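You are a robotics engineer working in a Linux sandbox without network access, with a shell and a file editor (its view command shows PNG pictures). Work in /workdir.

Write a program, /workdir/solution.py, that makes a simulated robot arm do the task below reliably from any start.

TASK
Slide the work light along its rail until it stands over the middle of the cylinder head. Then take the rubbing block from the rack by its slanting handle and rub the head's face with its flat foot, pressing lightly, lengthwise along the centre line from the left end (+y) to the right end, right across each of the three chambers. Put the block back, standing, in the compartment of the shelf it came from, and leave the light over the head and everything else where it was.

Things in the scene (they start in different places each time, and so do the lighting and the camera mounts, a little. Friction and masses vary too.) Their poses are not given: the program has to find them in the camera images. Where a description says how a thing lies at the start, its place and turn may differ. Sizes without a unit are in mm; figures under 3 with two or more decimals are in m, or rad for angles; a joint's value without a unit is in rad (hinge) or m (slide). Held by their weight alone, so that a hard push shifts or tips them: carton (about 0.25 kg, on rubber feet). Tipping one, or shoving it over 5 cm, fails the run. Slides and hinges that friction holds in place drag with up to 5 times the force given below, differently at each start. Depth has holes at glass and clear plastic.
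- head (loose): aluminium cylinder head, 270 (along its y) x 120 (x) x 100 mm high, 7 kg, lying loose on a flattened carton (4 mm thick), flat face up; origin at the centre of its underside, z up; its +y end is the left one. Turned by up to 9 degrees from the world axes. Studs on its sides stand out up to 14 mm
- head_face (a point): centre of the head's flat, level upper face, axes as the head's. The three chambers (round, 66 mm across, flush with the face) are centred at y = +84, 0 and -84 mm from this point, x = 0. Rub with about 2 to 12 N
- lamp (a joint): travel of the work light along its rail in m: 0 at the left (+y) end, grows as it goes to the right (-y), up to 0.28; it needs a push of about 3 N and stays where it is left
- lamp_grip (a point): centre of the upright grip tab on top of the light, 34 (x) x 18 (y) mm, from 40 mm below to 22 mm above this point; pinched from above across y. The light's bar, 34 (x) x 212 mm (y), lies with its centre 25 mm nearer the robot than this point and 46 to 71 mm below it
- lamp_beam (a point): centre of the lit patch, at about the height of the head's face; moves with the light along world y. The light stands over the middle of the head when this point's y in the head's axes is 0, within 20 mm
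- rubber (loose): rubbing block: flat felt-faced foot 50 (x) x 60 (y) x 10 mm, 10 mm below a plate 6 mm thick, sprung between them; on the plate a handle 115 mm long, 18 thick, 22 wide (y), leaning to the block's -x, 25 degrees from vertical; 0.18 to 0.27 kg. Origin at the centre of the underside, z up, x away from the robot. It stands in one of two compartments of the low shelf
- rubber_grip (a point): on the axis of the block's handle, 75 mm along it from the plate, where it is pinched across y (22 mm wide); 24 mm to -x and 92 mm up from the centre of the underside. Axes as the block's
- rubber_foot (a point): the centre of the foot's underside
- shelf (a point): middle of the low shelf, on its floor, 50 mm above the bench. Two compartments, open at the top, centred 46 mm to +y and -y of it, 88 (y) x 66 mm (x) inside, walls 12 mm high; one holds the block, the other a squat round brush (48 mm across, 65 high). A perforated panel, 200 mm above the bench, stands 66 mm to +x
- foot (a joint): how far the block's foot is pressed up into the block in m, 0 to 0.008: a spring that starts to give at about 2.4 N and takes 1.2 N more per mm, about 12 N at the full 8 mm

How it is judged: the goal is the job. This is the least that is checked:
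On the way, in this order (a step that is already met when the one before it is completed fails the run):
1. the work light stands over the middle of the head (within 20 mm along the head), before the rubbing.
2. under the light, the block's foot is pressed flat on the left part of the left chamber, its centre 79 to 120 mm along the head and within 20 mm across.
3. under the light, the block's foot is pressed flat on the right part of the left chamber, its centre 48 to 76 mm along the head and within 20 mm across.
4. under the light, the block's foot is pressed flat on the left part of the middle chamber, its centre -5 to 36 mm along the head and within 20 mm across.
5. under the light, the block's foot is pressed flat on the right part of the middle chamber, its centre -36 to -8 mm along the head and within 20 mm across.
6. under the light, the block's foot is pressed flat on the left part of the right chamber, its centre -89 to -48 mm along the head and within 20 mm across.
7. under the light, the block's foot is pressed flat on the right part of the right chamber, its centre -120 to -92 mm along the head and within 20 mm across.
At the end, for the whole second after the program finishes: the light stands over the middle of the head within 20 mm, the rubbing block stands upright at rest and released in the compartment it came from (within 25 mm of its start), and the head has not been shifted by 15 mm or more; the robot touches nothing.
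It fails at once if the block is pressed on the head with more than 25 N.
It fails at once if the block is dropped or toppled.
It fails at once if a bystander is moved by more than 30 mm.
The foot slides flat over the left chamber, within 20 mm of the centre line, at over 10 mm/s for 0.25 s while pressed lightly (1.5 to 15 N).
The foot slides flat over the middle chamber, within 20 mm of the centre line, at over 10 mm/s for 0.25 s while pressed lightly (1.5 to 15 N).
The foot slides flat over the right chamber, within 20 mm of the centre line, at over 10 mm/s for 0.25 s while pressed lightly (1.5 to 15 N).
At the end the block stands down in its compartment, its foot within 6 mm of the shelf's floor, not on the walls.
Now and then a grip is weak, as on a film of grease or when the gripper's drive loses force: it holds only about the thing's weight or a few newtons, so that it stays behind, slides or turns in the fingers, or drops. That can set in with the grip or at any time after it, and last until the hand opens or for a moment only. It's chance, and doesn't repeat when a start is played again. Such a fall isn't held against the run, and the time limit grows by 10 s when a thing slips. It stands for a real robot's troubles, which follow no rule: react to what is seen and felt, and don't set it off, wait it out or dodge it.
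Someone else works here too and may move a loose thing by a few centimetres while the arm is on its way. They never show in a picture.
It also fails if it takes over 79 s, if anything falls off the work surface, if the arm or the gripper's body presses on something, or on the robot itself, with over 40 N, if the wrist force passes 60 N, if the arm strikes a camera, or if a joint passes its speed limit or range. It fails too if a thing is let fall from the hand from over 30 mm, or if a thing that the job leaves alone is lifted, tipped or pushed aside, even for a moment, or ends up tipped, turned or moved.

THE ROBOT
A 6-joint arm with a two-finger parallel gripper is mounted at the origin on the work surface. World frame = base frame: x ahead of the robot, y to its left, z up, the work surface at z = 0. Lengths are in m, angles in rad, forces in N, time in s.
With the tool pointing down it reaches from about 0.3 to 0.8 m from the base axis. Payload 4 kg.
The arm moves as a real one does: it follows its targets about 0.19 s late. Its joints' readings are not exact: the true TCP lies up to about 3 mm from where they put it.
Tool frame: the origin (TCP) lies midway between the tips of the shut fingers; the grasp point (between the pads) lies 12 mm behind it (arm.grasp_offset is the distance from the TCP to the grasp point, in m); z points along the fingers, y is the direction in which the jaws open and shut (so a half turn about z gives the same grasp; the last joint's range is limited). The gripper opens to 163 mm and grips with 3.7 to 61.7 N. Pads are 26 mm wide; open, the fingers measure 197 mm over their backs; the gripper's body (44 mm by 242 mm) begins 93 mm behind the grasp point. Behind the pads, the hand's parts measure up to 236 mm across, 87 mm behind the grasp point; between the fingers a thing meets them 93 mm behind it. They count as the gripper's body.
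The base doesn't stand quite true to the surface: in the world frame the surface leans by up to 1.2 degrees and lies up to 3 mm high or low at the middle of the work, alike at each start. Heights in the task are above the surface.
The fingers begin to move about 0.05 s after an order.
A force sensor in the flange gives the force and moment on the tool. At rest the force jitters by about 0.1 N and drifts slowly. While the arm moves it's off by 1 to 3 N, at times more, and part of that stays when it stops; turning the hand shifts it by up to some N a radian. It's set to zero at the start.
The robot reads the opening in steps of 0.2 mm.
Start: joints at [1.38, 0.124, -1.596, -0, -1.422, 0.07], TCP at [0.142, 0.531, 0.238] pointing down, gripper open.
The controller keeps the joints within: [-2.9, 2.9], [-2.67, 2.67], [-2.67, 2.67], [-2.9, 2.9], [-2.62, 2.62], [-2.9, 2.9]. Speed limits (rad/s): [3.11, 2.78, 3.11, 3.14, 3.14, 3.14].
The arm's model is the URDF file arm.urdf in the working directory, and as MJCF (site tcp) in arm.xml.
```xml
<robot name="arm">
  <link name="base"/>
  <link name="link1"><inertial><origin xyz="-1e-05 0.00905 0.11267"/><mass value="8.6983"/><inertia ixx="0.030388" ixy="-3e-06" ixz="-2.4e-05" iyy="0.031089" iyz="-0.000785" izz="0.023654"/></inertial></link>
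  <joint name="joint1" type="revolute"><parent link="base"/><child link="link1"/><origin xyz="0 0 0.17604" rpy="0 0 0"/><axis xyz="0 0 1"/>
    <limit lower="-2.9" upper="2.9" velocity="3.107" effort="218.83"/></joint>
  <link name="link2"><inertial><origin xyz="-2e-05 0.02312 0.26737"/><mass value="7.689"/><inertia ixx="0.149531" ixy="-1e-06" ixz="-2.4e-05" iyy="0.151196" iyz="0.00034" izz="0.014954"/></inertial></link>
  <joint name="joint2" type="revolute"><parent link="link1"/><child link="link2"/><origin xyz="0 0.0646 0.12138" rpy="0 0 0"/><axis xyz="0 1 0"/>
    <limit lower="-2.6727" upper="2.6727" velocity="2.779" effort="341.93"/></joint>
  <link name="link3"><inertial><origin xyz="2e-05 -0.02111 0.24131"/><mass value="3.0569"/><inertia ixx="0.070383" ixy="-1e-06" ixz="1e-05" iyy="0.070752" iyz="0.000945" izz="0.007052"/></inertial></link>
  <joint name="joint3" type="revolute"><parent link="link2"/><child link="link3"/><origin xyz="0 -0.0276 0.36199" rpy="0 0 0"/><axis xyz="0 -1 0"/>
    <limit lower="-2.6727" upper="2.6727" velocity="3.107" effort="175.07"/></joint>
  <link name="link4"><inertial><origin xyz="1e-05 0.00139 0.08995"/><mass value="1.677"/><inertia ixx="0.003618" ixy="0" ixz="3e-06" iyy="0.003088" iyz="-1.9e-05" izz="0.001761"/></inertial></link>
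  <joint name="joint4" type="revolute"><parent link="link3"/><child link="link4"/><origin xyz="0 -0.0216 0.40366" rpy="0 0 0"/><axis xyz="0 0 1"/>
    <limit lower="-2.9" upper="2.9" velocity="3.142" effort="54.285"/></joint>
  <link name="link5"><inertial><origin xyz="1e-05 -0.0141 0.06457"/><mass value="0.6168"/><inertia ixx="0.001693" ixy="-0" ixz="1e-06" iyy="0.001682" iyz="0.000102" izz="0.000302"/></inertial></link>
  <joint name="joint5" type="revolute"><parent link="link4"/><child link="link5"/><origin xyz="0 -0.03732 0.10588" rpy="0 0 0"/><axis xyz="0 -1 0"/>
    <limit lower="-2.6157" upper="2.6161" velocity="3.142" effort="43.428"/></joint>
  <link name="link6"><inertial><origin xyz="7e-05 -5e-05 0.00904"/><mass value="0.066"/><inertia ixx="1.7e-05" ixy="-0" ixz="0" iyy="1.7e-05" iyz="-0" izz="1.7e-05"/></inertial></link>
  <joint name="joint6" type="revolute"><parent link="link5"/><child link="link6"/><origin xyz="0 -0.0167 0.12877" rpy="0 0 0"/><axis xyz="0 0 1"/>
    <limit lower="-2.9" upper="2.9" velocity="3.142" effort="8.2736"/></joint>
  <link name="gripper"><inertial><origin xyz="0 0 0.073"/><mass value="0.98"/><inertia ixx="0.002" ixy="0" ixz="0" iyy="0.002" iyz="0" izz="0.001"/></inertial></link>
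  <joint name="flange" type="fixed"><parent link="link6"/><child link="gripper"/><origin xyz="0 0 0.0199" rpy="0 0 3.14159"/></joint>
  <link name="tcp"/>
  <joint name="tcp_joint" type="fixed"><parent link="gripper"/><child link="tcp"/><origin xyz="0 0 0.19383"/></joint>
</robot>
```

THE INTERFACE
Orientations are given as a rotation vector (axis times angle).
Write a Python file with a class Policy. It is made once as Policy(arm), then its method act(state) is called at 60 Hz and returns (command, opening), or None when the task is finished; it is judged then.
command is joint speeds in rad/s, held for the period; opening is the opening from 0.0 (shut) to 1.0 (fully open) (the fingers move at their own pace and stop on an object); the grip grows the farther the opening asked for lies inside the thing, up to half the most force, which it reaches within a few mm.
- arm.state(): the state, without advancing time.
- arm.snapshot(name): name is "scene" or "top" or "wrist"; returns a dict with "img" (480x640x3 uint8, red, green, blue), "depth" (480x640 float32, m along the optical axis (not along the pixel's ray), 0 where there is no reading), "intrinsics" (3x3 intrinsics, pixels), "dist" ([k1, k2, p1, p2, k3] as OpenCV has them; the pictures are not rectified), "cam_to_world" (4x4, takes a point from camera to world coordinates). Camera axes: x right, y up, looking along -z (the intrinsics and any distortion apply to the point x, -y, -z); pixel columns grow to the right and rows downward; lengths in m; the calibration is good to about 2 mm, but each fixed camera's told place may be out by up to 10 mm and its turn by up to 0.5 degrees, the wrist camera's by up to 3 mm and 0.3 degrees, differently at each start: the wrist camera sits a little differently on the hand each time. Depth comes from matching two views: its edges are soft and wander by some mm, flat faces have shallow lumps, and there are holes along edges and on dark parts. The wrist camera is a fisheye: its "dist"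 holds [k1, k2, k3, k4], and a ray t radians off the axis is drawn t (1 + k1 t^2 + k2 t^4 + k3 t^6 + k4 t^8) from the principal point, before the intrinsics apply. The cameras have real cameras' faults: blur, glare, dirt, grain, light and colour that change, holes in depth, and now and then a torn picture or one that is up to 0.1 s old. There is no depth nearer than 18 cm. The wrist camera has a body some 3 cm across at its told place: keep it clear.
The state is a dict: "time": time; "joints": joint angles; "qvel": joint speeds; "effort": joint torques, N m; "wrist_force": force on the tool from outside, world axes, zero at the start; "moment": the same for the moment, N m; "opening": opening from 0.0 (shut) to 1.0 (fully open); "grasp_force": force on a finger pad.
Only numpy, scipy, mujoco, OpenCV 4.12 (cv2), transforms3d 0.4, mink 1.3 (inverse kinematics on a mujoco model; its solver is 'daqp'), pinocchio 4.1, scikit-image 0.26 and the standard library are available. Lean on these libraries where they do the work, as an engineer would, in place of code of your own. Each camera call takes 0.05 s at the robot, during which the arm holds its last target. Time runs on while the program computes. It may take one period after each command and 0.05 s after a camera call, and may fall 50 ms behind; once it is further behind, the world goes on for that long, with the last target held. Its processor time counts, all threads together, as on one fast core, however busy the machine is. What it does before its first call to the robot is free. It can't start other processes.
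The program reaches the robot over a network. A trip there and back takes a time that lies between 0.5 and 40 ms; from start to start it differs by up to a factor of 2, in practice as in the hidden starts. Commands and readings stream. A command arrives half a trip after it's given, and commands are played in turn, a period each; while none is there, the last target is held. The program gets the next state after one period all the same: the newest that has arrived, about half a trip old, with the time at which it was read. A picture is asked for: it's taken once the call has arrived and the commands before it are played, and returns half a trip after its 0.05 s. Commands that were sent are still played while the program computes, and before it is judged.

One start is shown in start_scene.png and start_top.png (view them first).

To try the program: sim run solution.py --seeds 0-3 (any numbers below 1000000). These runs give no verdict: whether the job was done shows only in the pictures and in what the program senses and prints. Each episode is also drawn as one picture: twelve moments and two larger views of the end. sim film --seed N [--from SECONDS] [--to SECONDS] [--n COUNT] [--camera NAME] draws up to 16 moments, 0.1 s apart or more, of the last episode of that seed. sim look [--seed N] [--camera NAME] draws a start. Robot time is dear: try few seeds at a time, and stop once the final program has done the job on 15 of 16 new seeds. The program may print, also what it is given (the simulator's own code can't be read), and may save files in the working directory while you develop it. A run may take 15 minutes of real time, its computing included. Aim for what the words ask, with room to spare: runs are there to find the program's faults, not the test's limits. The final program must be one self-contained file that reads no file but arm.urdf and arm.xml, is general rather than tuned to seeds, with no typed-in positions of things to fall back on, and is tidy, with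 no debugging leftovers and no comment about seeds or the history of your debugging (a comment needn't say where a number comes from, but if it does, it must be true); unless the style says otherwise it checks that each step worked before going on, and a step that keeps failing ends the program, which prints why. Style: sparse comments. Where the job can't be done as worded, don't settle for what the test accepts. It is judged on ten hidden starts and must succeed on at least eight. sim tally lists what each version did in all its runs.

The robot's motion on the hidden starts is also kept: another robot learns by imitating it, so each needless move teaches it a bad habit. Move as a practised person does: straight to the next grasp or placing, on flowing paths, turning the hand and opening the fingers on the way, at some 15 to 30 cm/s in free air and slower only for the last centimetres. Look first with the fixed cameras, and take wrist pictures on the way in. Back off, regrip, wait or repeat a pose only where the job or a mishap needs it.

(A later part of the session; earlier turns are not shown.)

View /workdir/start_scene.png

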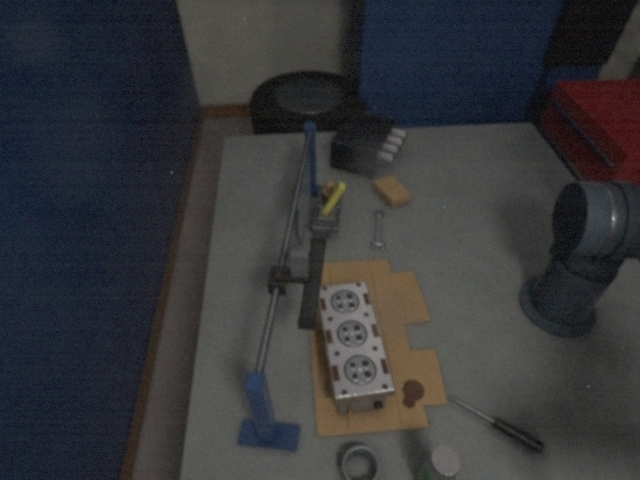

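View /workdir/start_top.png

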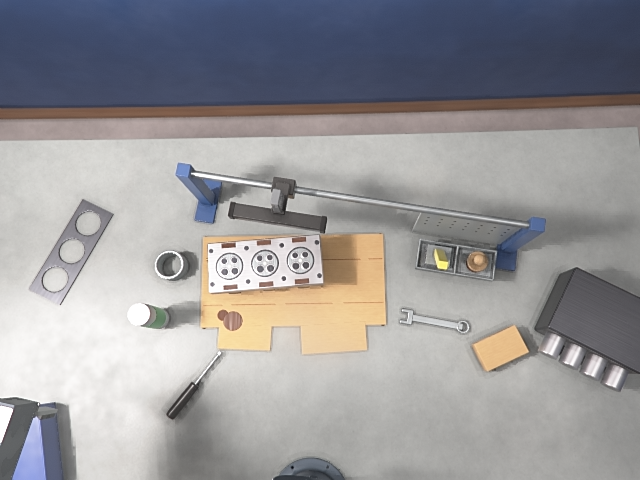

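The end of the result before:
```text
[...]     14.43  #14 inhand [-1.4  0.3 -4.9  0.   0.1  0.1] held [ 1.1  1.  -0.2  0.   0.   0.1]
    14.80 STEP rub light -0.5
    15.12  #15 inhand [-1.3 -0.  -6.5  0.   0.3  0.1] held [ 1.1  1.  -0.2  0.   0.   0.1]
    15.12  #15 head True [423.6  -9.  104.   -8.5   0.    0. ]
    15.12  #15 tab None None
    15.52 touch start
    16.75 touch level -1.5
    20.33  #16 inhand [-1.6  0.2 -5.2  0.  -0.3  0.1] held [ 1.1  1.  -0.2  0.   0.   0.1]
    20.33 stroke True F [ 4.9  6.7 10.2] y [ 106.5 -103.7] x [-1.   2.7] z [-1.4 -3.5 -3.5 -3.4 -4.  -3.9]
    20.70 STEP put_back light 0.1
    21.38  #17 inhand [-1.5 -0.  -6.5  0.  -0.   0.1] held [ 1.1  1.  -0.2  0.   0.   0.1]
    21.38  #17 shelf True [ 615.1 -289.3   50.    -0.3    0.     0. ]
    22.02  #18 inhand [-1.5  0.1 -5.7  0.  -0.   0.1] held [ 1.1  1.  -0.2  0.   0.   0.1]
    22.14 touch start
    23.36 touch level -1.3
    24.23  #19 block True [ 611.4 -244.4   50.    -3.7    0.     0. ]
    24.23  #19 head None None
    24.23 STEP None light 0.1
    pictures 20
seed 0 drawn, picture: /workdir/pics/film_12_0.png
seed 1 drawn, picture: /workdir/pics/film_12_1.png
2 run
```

```bash
cd /workdir; cat > dev/show.py <<'E'
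import sys,pickle,glob;sys.path.insert(0,'.')
from solution import *
import solution as S
d='data/'+sys.argv[1]; out=[]
for k in sys.argv[2:]:
    s=pickle.load(open(f'{d}/{int(k):03d}.pkl','rb')); v=View(s,np.eye(4))
    w=np.s_[160:380,220:460] if s['name']=='wrist' else np.s_[160:380,280:520]
    im=s['img'][w].astype(np.float32); r,g,b=cv2.split(cv2.GaussianBlur(im,(0,0),.8)); y=np.clip((g-b-1.2*abs(r-g))*2,0,255)
    a=cv2.resize(s['img'][w][:,:,::-1],None,fx=2,fy=2)
    p=yellow_patch(v,w)
    if p: cv2.polylines(a,[((p[0]-[w[1].start,w[0].start])*2+1).astype(np.int32)],True,(0,0,255))
    out.append(np.vstack([a,cv2.resize(np.dstack([y]*3).astype(np.uint8),None,fx=2,fy=2)]))
cv2.imwrite('/tmp/a.png',np.hstack(out))
E
python dev/show.py r218688805 5 6 8 9
```

View /tmp/a.png

View /workdir/pics/film_12_0.png

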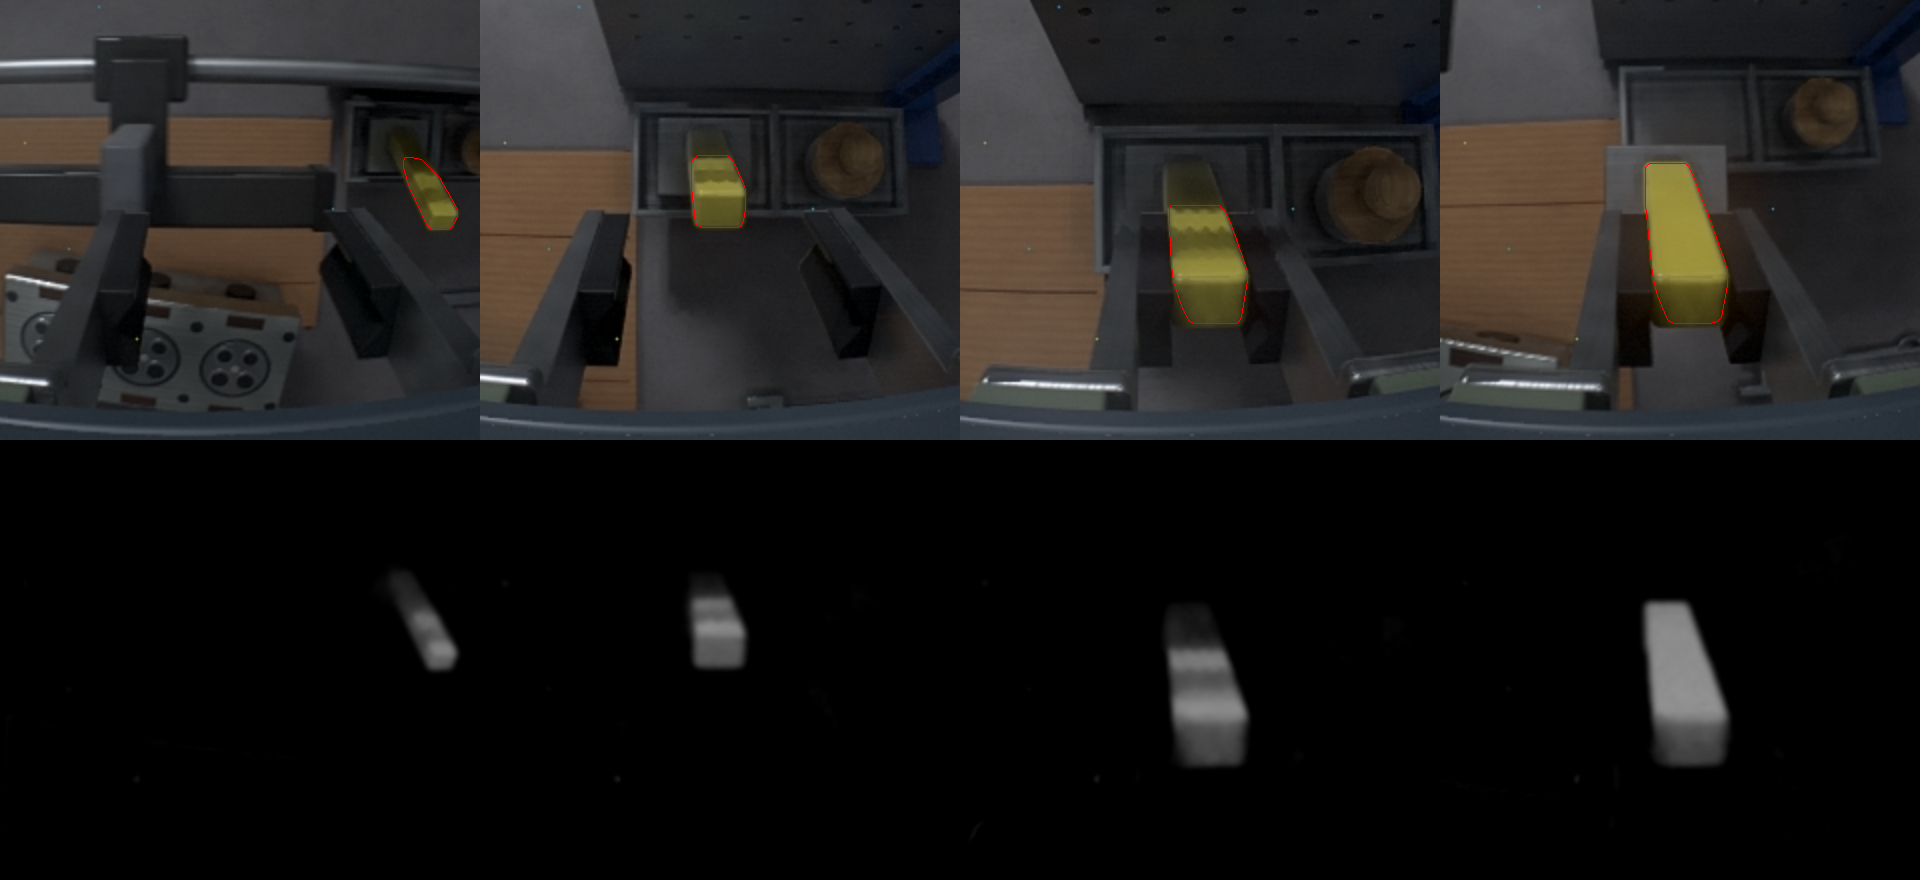

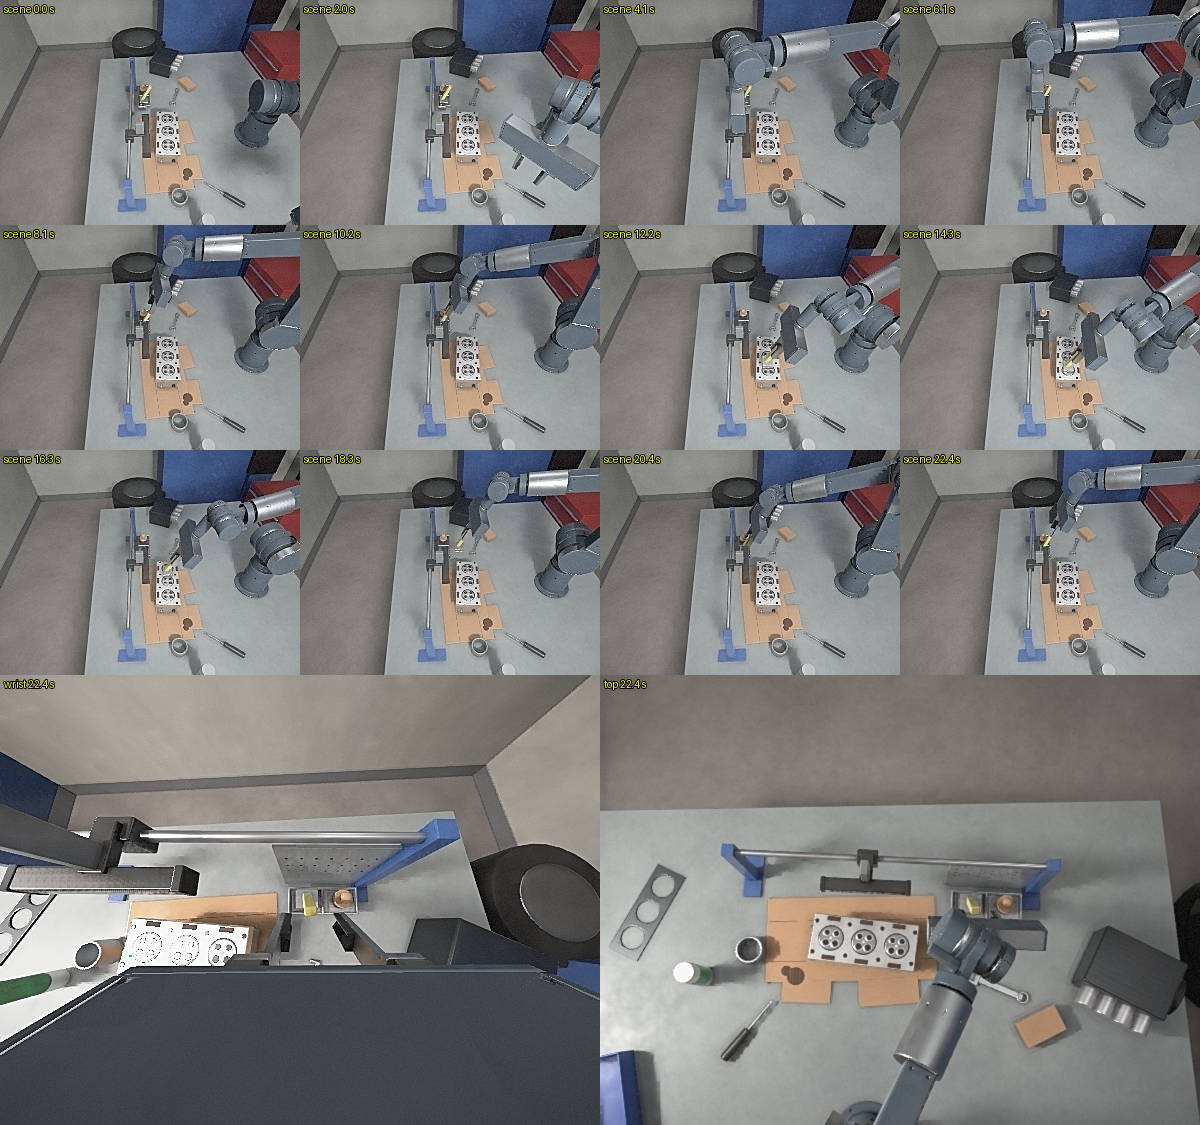

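```bash
cd /workdir; python - <<'E'
s=open('solution.py').read()
a=s.index("    peak = cv2.blur(yellow");b=s.index("    count, labels")
s=s[:a]+'''    purity = yellow / (green + 15)
    peak = cv2.blur(purity, (3, 3)).max()
    if peak < 0.15:
        return None
    mask = (purity > 0.22 * peak) & (yellow > 0.33 * cv2.dilate(yellow, np.ones((5, 5))))
    mask = cv2.morphologyEx(mask.astype(np.uint8), cv2.MORPH_OPEN, np.ones((3, 3)))
    mask = cv2.morphologyEx(mask, cv2.MORPH_CLOSE, np.ones((5, 5)))
'''+s[b:]
s=s.replace("(np.maximum(yellow, 0) ** 3).ravel()","(np.maximum(purity, 0) ** 4).ravel()")
open('solution.py','w').write(s)
s=open('dev/show.py').read()
s=s.replace("y=np.clip((g-b-1.2*abs(r-g))*2,0,255)","y=np.clip((g-b-1.2*abs(r-g))/(g+15)*400,0,255)")
open('dev/show.py','w').write(s)
E
python dev/show.py r218688805 5 6 8 14; cp /tmp/a.png /tmp/a1.png; python dev/show.py r218688809 0 6 7 10; python -c "
import cv2,numpy as np;cv2.imwrite('/tmp/a.png',np.vstack([cv2.imread('/tmp/a1.png'),cv2.imread('/tmp/a.png')]))"
cat > dev/plot.py <<'E'
import sys,pickle,cv2,numpy as np
L=pickle.load(open(f'data/{sys.argv[1]}/log.pk','rb'))['log']
t=np.array([l['t'] for l in L]);g=lambda k:np.array([l[k] for l in L])
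t0,t1=(float(sys.argv[2]),float(sys.argv[3])) if len(sys.argv)>2 else (0,t[-1])
P=g('pose');k=3;v=np.r_[np.zeros(k),np.linalg.norm(P[k:,:3]-P[:-k,:3],axis=1)/np.maximum(t[k:]-t[:-k],1e-3)]
rows=[('speed',v[:,None],0,.4,.1),('F',g('F'),-12,16,4),('z',np.c_[P[:,2],g('target')[:,2]],.1,.4,.05),('w,g',np.c_[g('w')*1000,g('g')],0,70,10),('M',g('M'),-1,1,.25)]
W,H=1900,280;im=np.full((H*len(rows),W,3),255,np.uint8)
X=lambda t:((t-t0)/(t1-t0)*(W-40)+40).astype(int)
for i,(n,a,lo,hi,st) in enumerate(rows):
    Y=lambda v:(i*H+H-10-(np.clip(v,lo,hi)-lo)/(hi-lo)*(H-20)).astype(int)
    for y in np.arange(lo,hi+1e-9,st): cv2.line(im,(40,Y(y)),(W,Y(y)),(220,)*3);cv2.putText(im,'%g'%round(y,3),(0,Y(y)+4),0,.4,(0,0,0))
    for x in np.arange(np.ceil(t0),t1): cv2.line(im,(X(x),i*H),(X(x),i*H+H),(220,)*3);cv2.putText(im,'%d'%x,(X(x),i*H+H-12),0,.4,(0,0,0))
    cv2.putText(im,n,(50,i*H+25),0,.6,(0,0,0))
    for j in range(a.shape[1]): cv2.polylines(im,[np.c_[X(t),Y(a[:,j])].astype(np.int32)],False,[(0,0,255),(0,160,0),(255,0,0)][j])
cv2.imwrite('/tmp/b.png',im)
E
python dev/plot.py r218688809
```

View /tmp/a.png

View /tmp/b.png

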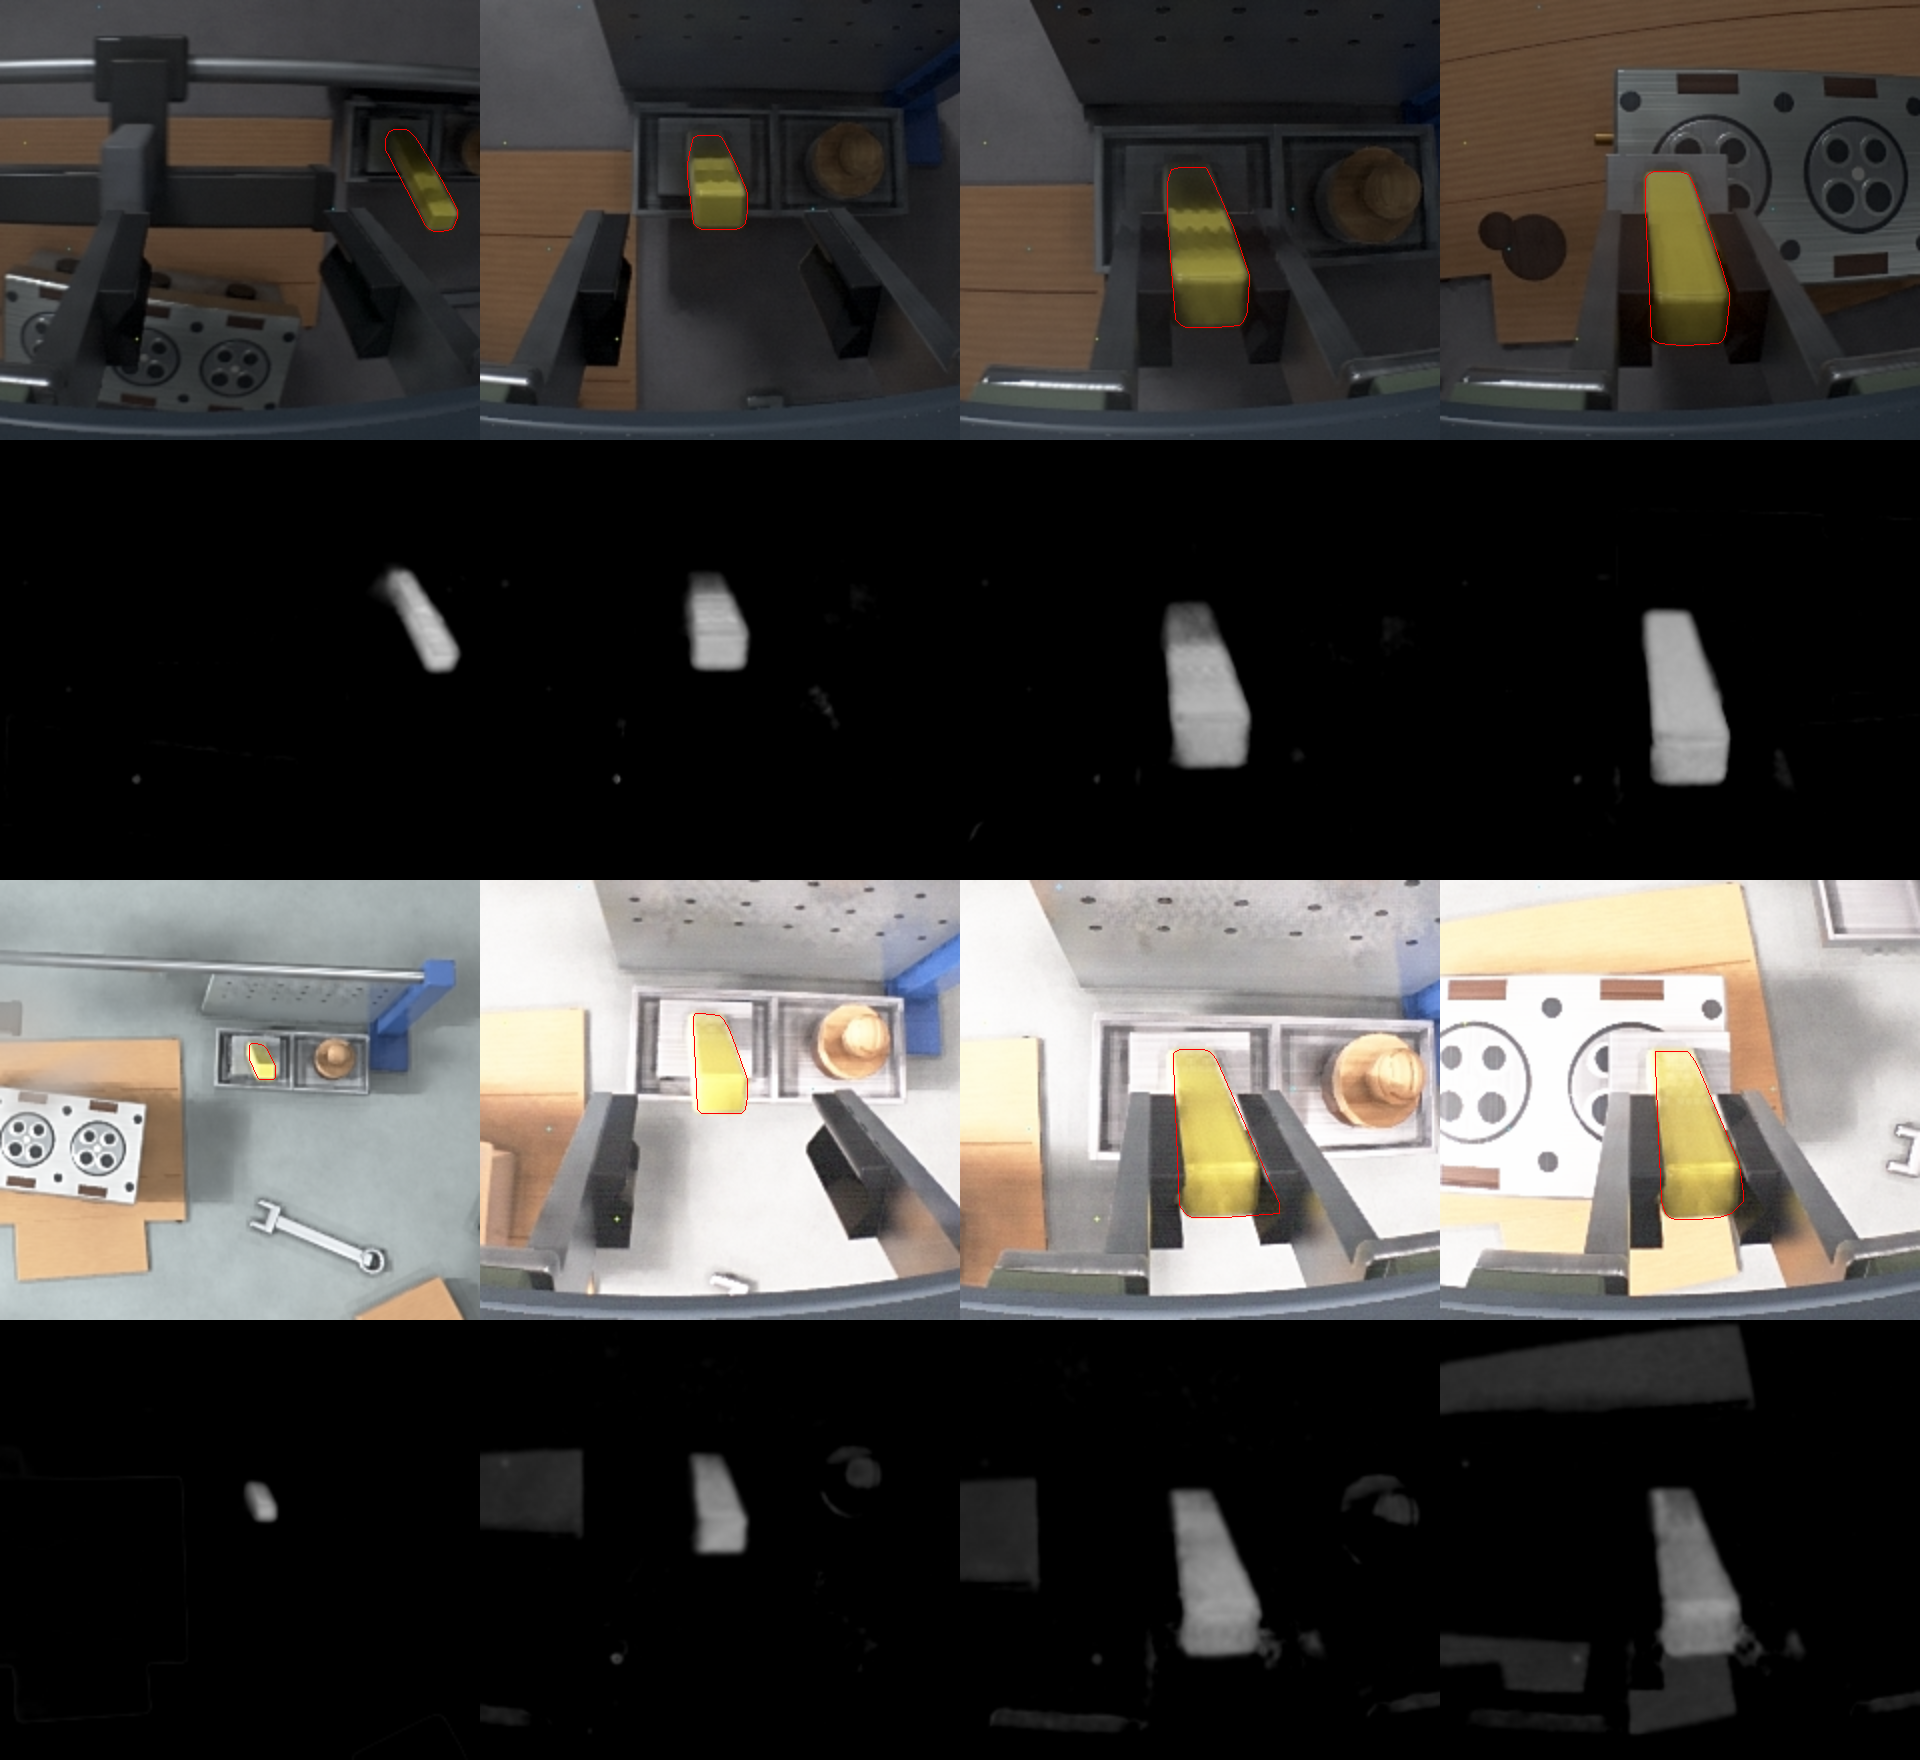

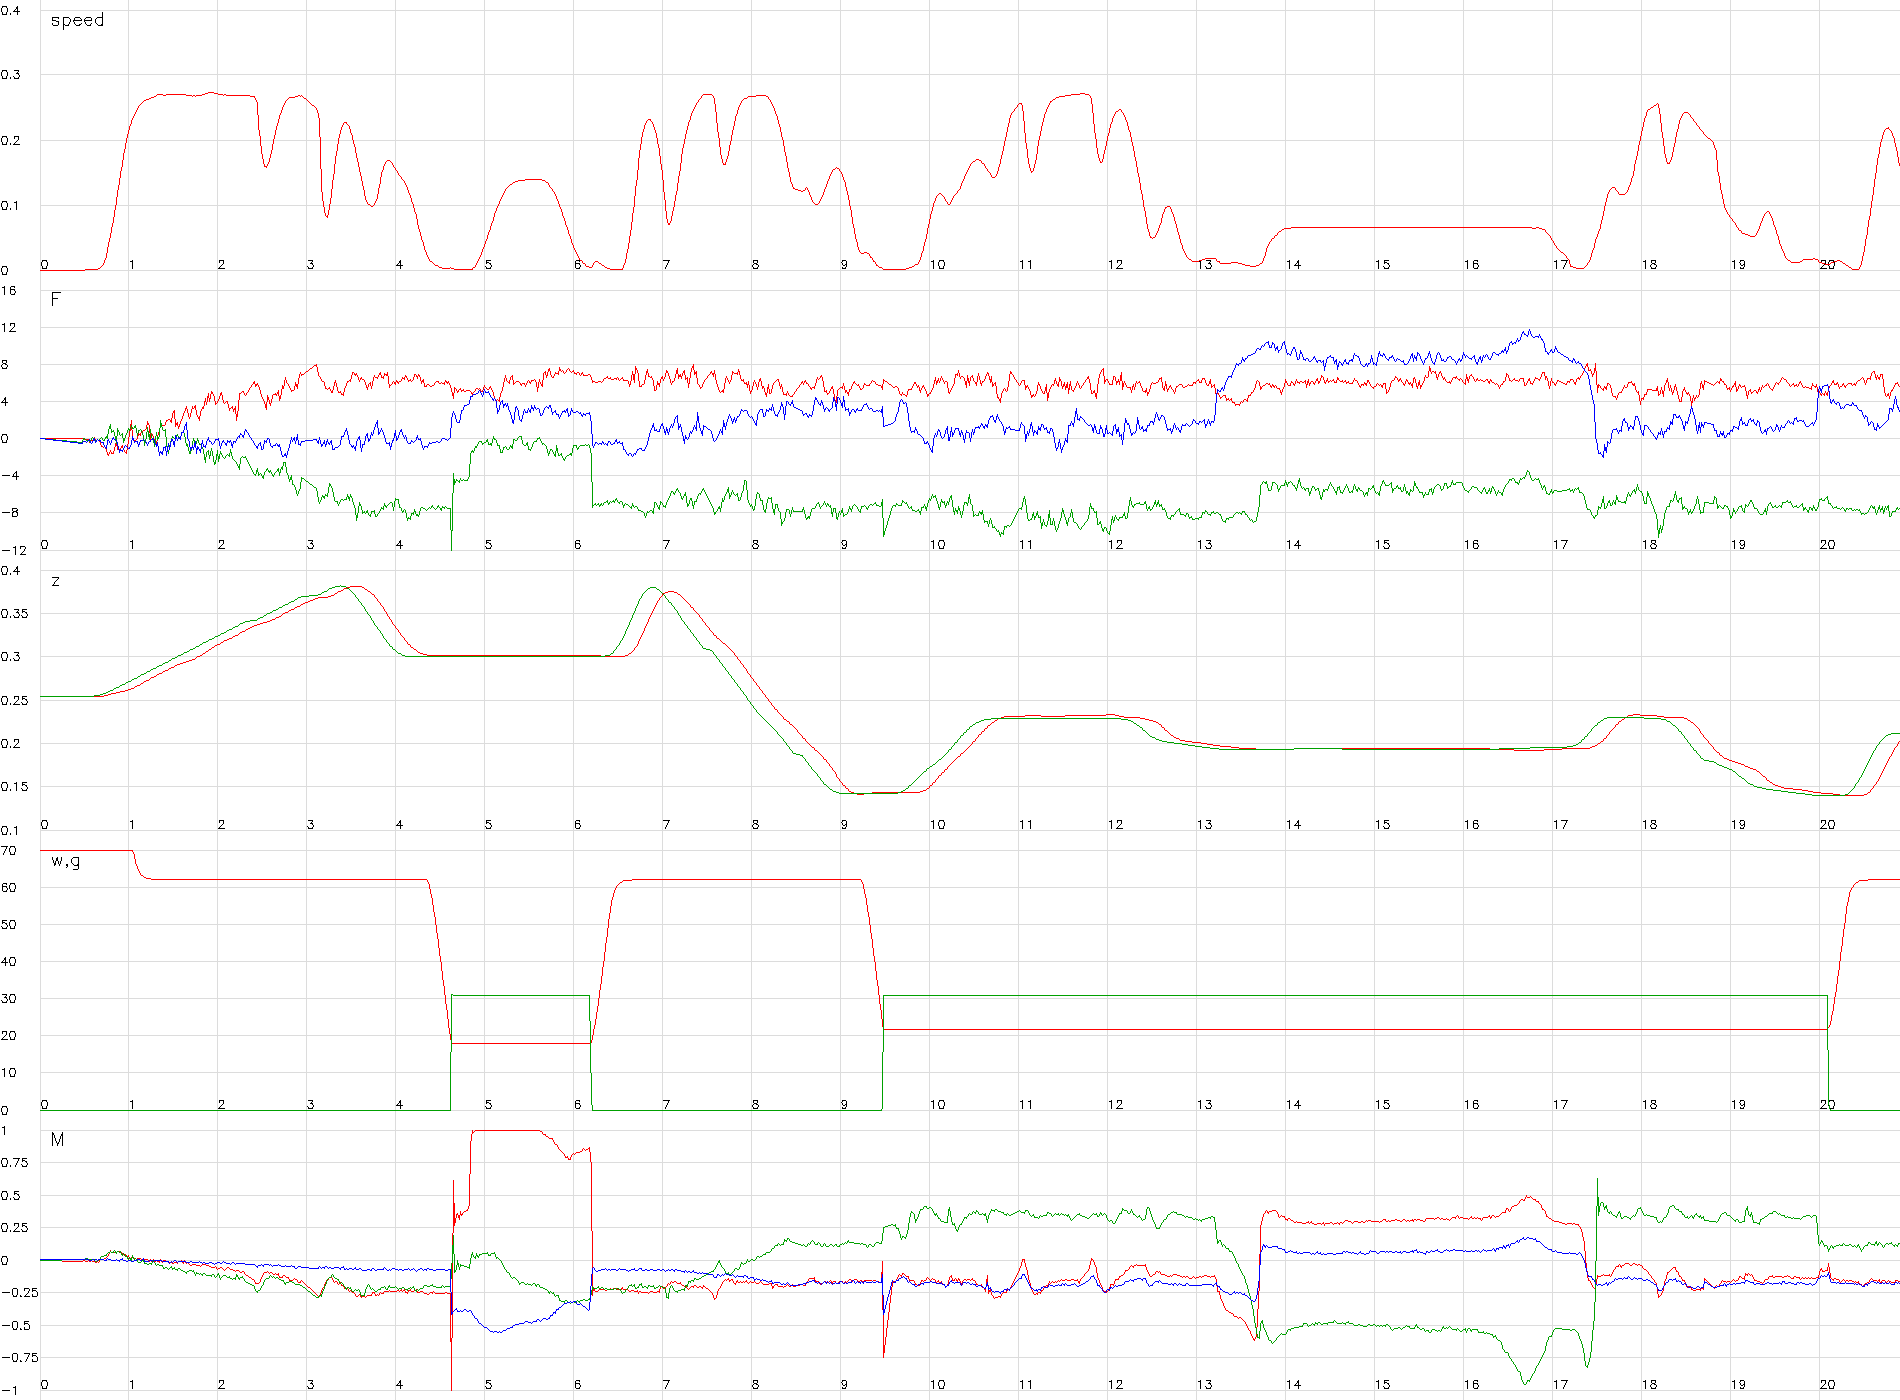

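```bash
cd /workdir; python - <<'E'
s=open('solution.py').read()
a=s.index("def yellow_patch");b=s.index("def find_block(")
s=s[:a]+'''def yellow_patch(view, window, far):
    """Outline and inner pixels of the yellowest patch in an image window.

    Overexposed cardboard is pale yellow too, so more is asked of pixels deeper than `far`."""
    img = cv2.GaussianBlur(view.img[window].astype(np.float32), (0, 0), 0.8)
    grey = np.median(img[::3, ::3], axis=(0, 1)) + 1
    red, green, blue = cv2.split(img * np.clip(grey.mean() / grey, 0.9, 1.1))
    yellow = green - blue - 1.2 * np.abs(red - green)
    purity = yellow / (green + 0.15 * np.percentile(green[::3, ::3], 95) + 1)
    peak = cv2.blur(purity, (5, 5)).max()
    if peak < 0.12:
        return None
    mask = purity > peak * np.where(view.depth[window] > far, 0.65, 0.22)
    mask &= yellow > 0.38 * cv2.dilate(yellow, np.ones((5, 5)))
    mask = cv2.morphologyEx(mask.astype(np.uint8), cv2.MORPH_OPEN, np.ones((3, 3)))
    mask = cv2.morphologyEx(mask, cv2.MORPH_CLOSE, np.ones((5, 5)))
    count, labels = cv2.connectedComponents(mask)
    if count < 2:
        return None
    strength = np.bincount(labels.ravel(), (np.maximum(purity, 0) ** 6).ravel())
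    patch = (labels == 1 + strength[1:].argmax()).astype(np.uint8)
    origin = [window[1].start, window[0].start]
    outline = cv2.findContours(patch, cv2.RETR_EXTERNAL, cv2.CHAIN_APPROX_NONE)[0][0][:, 0] + origin
    inner = np.argwhere(cv2.erode(patch, np.ones((3, 3))))[:, ::-1] + origin
    return outline[::1 + len(outline) // 100], inner[::1 + len(inner) // 60]


def fit_handle(view, patch, grip, free):
    """Fit the handle to a patch's outline and depth, varying the `free` entries of the pose `grip`.

    Returns the grip's pose and the outline's mean misfit in m."""
    rays, points = view.rays(patch[0]) @ view.camera[:3, :3].T, view.points(patch[1])
    eye = view.camera[:3, 3]
    facing = Rotation.align_vectors([rays.mean(0)], [[0, 0, 1]])[0].as_matrix()
    angles = np.linspace(0, 2 * np.pi, 16, endpoint=False)
    directions = np.array([np.cos(angles), np.sin(angles)])
    corners, distance = handle_corners(), np.linalg.norm(grip[:3] - eye)

    def flatten(vectors):
        vectors = vectors @ facing
        return distance * vectors[:, :2] / vectors[:, 2:]

    outline = flatten(rays)

    def by_extent(model):
        return (outline @ directions).max(0) - (model @ directions).max(0)

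    def by_edges(model):
        hull = model[cv2.convexHull(model.astype(np.float32), returnPoints=False)[:, 0]]
        normals = (np.roll(hull, -1, axis=0) - hull)[:, ::-1] * [1, -1]
        normals /= np.linalg.norm(normals, axis=1, keepdims=True)
        return (outline @ normals.T - (hull * normals).sum(1)).max(1)

    def posed(p):
        pose = grip.copy()
        pose[free] = p[:-1]
        return pose

    def misfit(p, compare):
        m, blur = matrix(posed(p)), p[-1]
        surface = box_distance((points - m[:3, 3]) @ m[:3, :3] - HANDLE_MIDDLE, HANDLE_HALF)
        return np.r_[compare(flatten(transform(m, corners) - eye)) - blur, 0.3 * surface, blur] / 0.001

    p = np.r_[grip[free], 0]
    for compare, loss in ((by_extent, "soft_l1"), (by_edges, "cauchy")):
        p = least_squares(misfit, p, args=(compare,), loss=loss, x_scale="jac", ftol=2e-3, max_nfev=20).x
    return posed(p), np.abs(by_extent(flatten(transform(matrix(posed(p)), corners) - eye))).mean()


def find_grip(view, guess, free, radius=0.10, tolerance=0.0035):
    middle = compose(guess, offset(*HANDLE_MIDDLE))[:3]
    window = view.pixels_near(middle, radius)
    patch = window and yellow_patch(view, window, (middle - view.camera[:3, 3]) @ view.camera[:3, Z] + 0.08)
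    if patch is None:
        return None
    grip, misfit = fit_handle(view, patch, guess, free)
    return grip if misfit < tolerance else None


'''+s[b:]
s=s.replace("0.065, 6.5","0.065, 6.0")
s=s.replace('''        hand, lift = self.hand, offset(z=0.085)
''','''        hand = self.hand

        def before_tab():
            return compose(self.tab, offset(x=-0.035, z=0.06))

''').replace("self.tab + lift","before_tab()").replace("yield from hand.go(hand.goal + lift, left=0.3, ramp=0.35)","yield from hand.go(compose(hand.goal, offset(x=-0.05, z=0.04)), left=0.3, ramp=0.35)")
open('solution.py','w').write(s)
s=open('dev/show.py').read()
s=s.replace("yellow_patch(v,w)","yellow_patch(v,w,.36 if s['name']=='wrist' else 2)")
open('dev/show.py','w').write(s)
E
cat > dev/t2.py <<'E'
# replay handle fits of saved runs
import sys,time,glob,pickle,re;sys.path.insert(0,'.')
from solution import *
np.set_printoptions(precision=1,suppress=True,linewidth=220)
def f(p): return None if p is None else np.r_[p[:3]*1000,np.degrees(p[3:])]
for r in sys.argv[1:]:
    D=pickle.load(open(f'data/{r}/log.pk','rb')); print(r)
    for l in open(f'data/{r}/ev'):
        m=re.search(r'#(\d+) (inhand|block|tab)',l)
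        if not m: continue
        s=pickle.load(open(f'data/{r}/{int(m[1]):03d}.pkl','rb')); v=View(s,D['cor'][s['name']]); t=time.time()
        if m[2]=='inhand': o=find_grip(v.placed(D['mount']),offset(),[X,Y,Z,PITCH],.08)
        elif m[2]=='block': o=find_block(v,D['things']['block'])
        else: continue
        print(m[0],f(o),round((time.time()-t)*1000))
E
OMP_NUM_THREADS=1 python dev/t2.py r218688805 r218688809; OMP_NUM_THREADS=1 python dev/t1.py | cut -c1-220 | awk 'NR<=16 && NR%2==0 || NR>16'
python - <<'E'
import sys,pickle;sys.path.insert(0,'/workdir')
from solution import *
for r,g in (('r218688809',[.6424,.1021]),('r218688805',[.6286,.1966])):
    D=pickle.load(open(f'/workdir/data/{r}/log.pk','rb'));s=pickle.load(open(f'/workdir/data/{r}/002.pkl','rb'));v=View(s,D['cor']['wrist'])
    w=v.pixels_near(np.r_[g,.32],.06);p=v.cloud(w);p=p[(abs(p[:,2]-.32)<.014)]
    print(w,v.camera[:3,3],len(p),v.depth[w].min(),(v.depth[w]==0).mean(), p.min(0) if len(p) else '',p.max(0) if len(p) else '')
E
```

```text
r218688805
#5 block [ 613.9 -235.2   50.     1.2    0.     0. ] 28
#6 block [ 614.3 -236.1   50.     0.4    0.     0. ] 23
#7 block [ 614.7 -236.5   50.    -0.7    0.     0. ] 32
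#8 inhand [ 3.3  1.4 -2.1  0.   1.   0. ] 25
#9 inhand [ 3.1  1.3 -4.4  0.   0.   0. ] 32
#10 inhand [ 2.5  1.2 -5.1  0.   0.1  0. ] 64
#11 inhand [ 2.9  1.2 -4.3  0.  -0.1  0. ] 64
#12 block None 4
#13 block None 2
#14 inhand [-1.4  1.3 -2.   0.  -0.3  0. ] 27
#15 inhand [-1.4  1.1 -1.7  0.  -0.3  0. ] 25
#16 inhand [-1.5  1.  -2.   0.  -1.1  0. ] 20
#17 inhand [-1.8  0.8 -2.2  0.  -0.8  0. ] 27
#18 inhand [-2.1  0.8 -2.4  0.  -1.4  0. ] 27
#19 block [ 614.3 -241.9   50.     0.3    0.     0. ] 27
r218688809
#5 block None 40
#6 block [ 589.3 -281.2   50.    -4.7    0.     0. ] 21
#7 inhand [-0.1 -1.9 -2.2  0.  -0.1  0. ] 32
#8 inhand [ 0.3 -1.8 -1.7  0.   0.4  0. ] 34
#9 inhand [ 0.1 -1.7 -2.8  0.   0.1  0. ] 37
#10 inhand [ 0.1 -1.7 -1.4  0.  -0.1  0. ] 32
#11 inhand [ 0.2 -1.7 -2.3  0.   0.1  0. ] 24
#12 inhand [ 0.1 -1.9 -2.1  0.   0.1  0. ] 26
#13 block [ 589.1 -283.6   50.    -4.8    0.     0. ] 14
(slice(np.int64(133), np.int64(224), None), slice(np.int64(544), np.int64(621), None)) [0.49121907 0.33192487 0.49389988] 9 0.0 0.12516055373198232 [0.61665879 0.08903658 0.3060539 ] [0.62030657 0.10622463 0.30787886]
(slice(np.int64(131), np.int64(220), None), slice(np.int64(547), np.int64(625), None)) [0.4553666  0.40801234 0.48863773] 0 0.0 0.22111783347738403  
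Traceback (most recent call last):
  File "/workdir/dev/t1.py", line 15, in <module>
    b=find_block(v,sh,(X,Y),.13,.006)
TypeError: find_block() takes from 2 to 3 positional arguments but 5 were given
```

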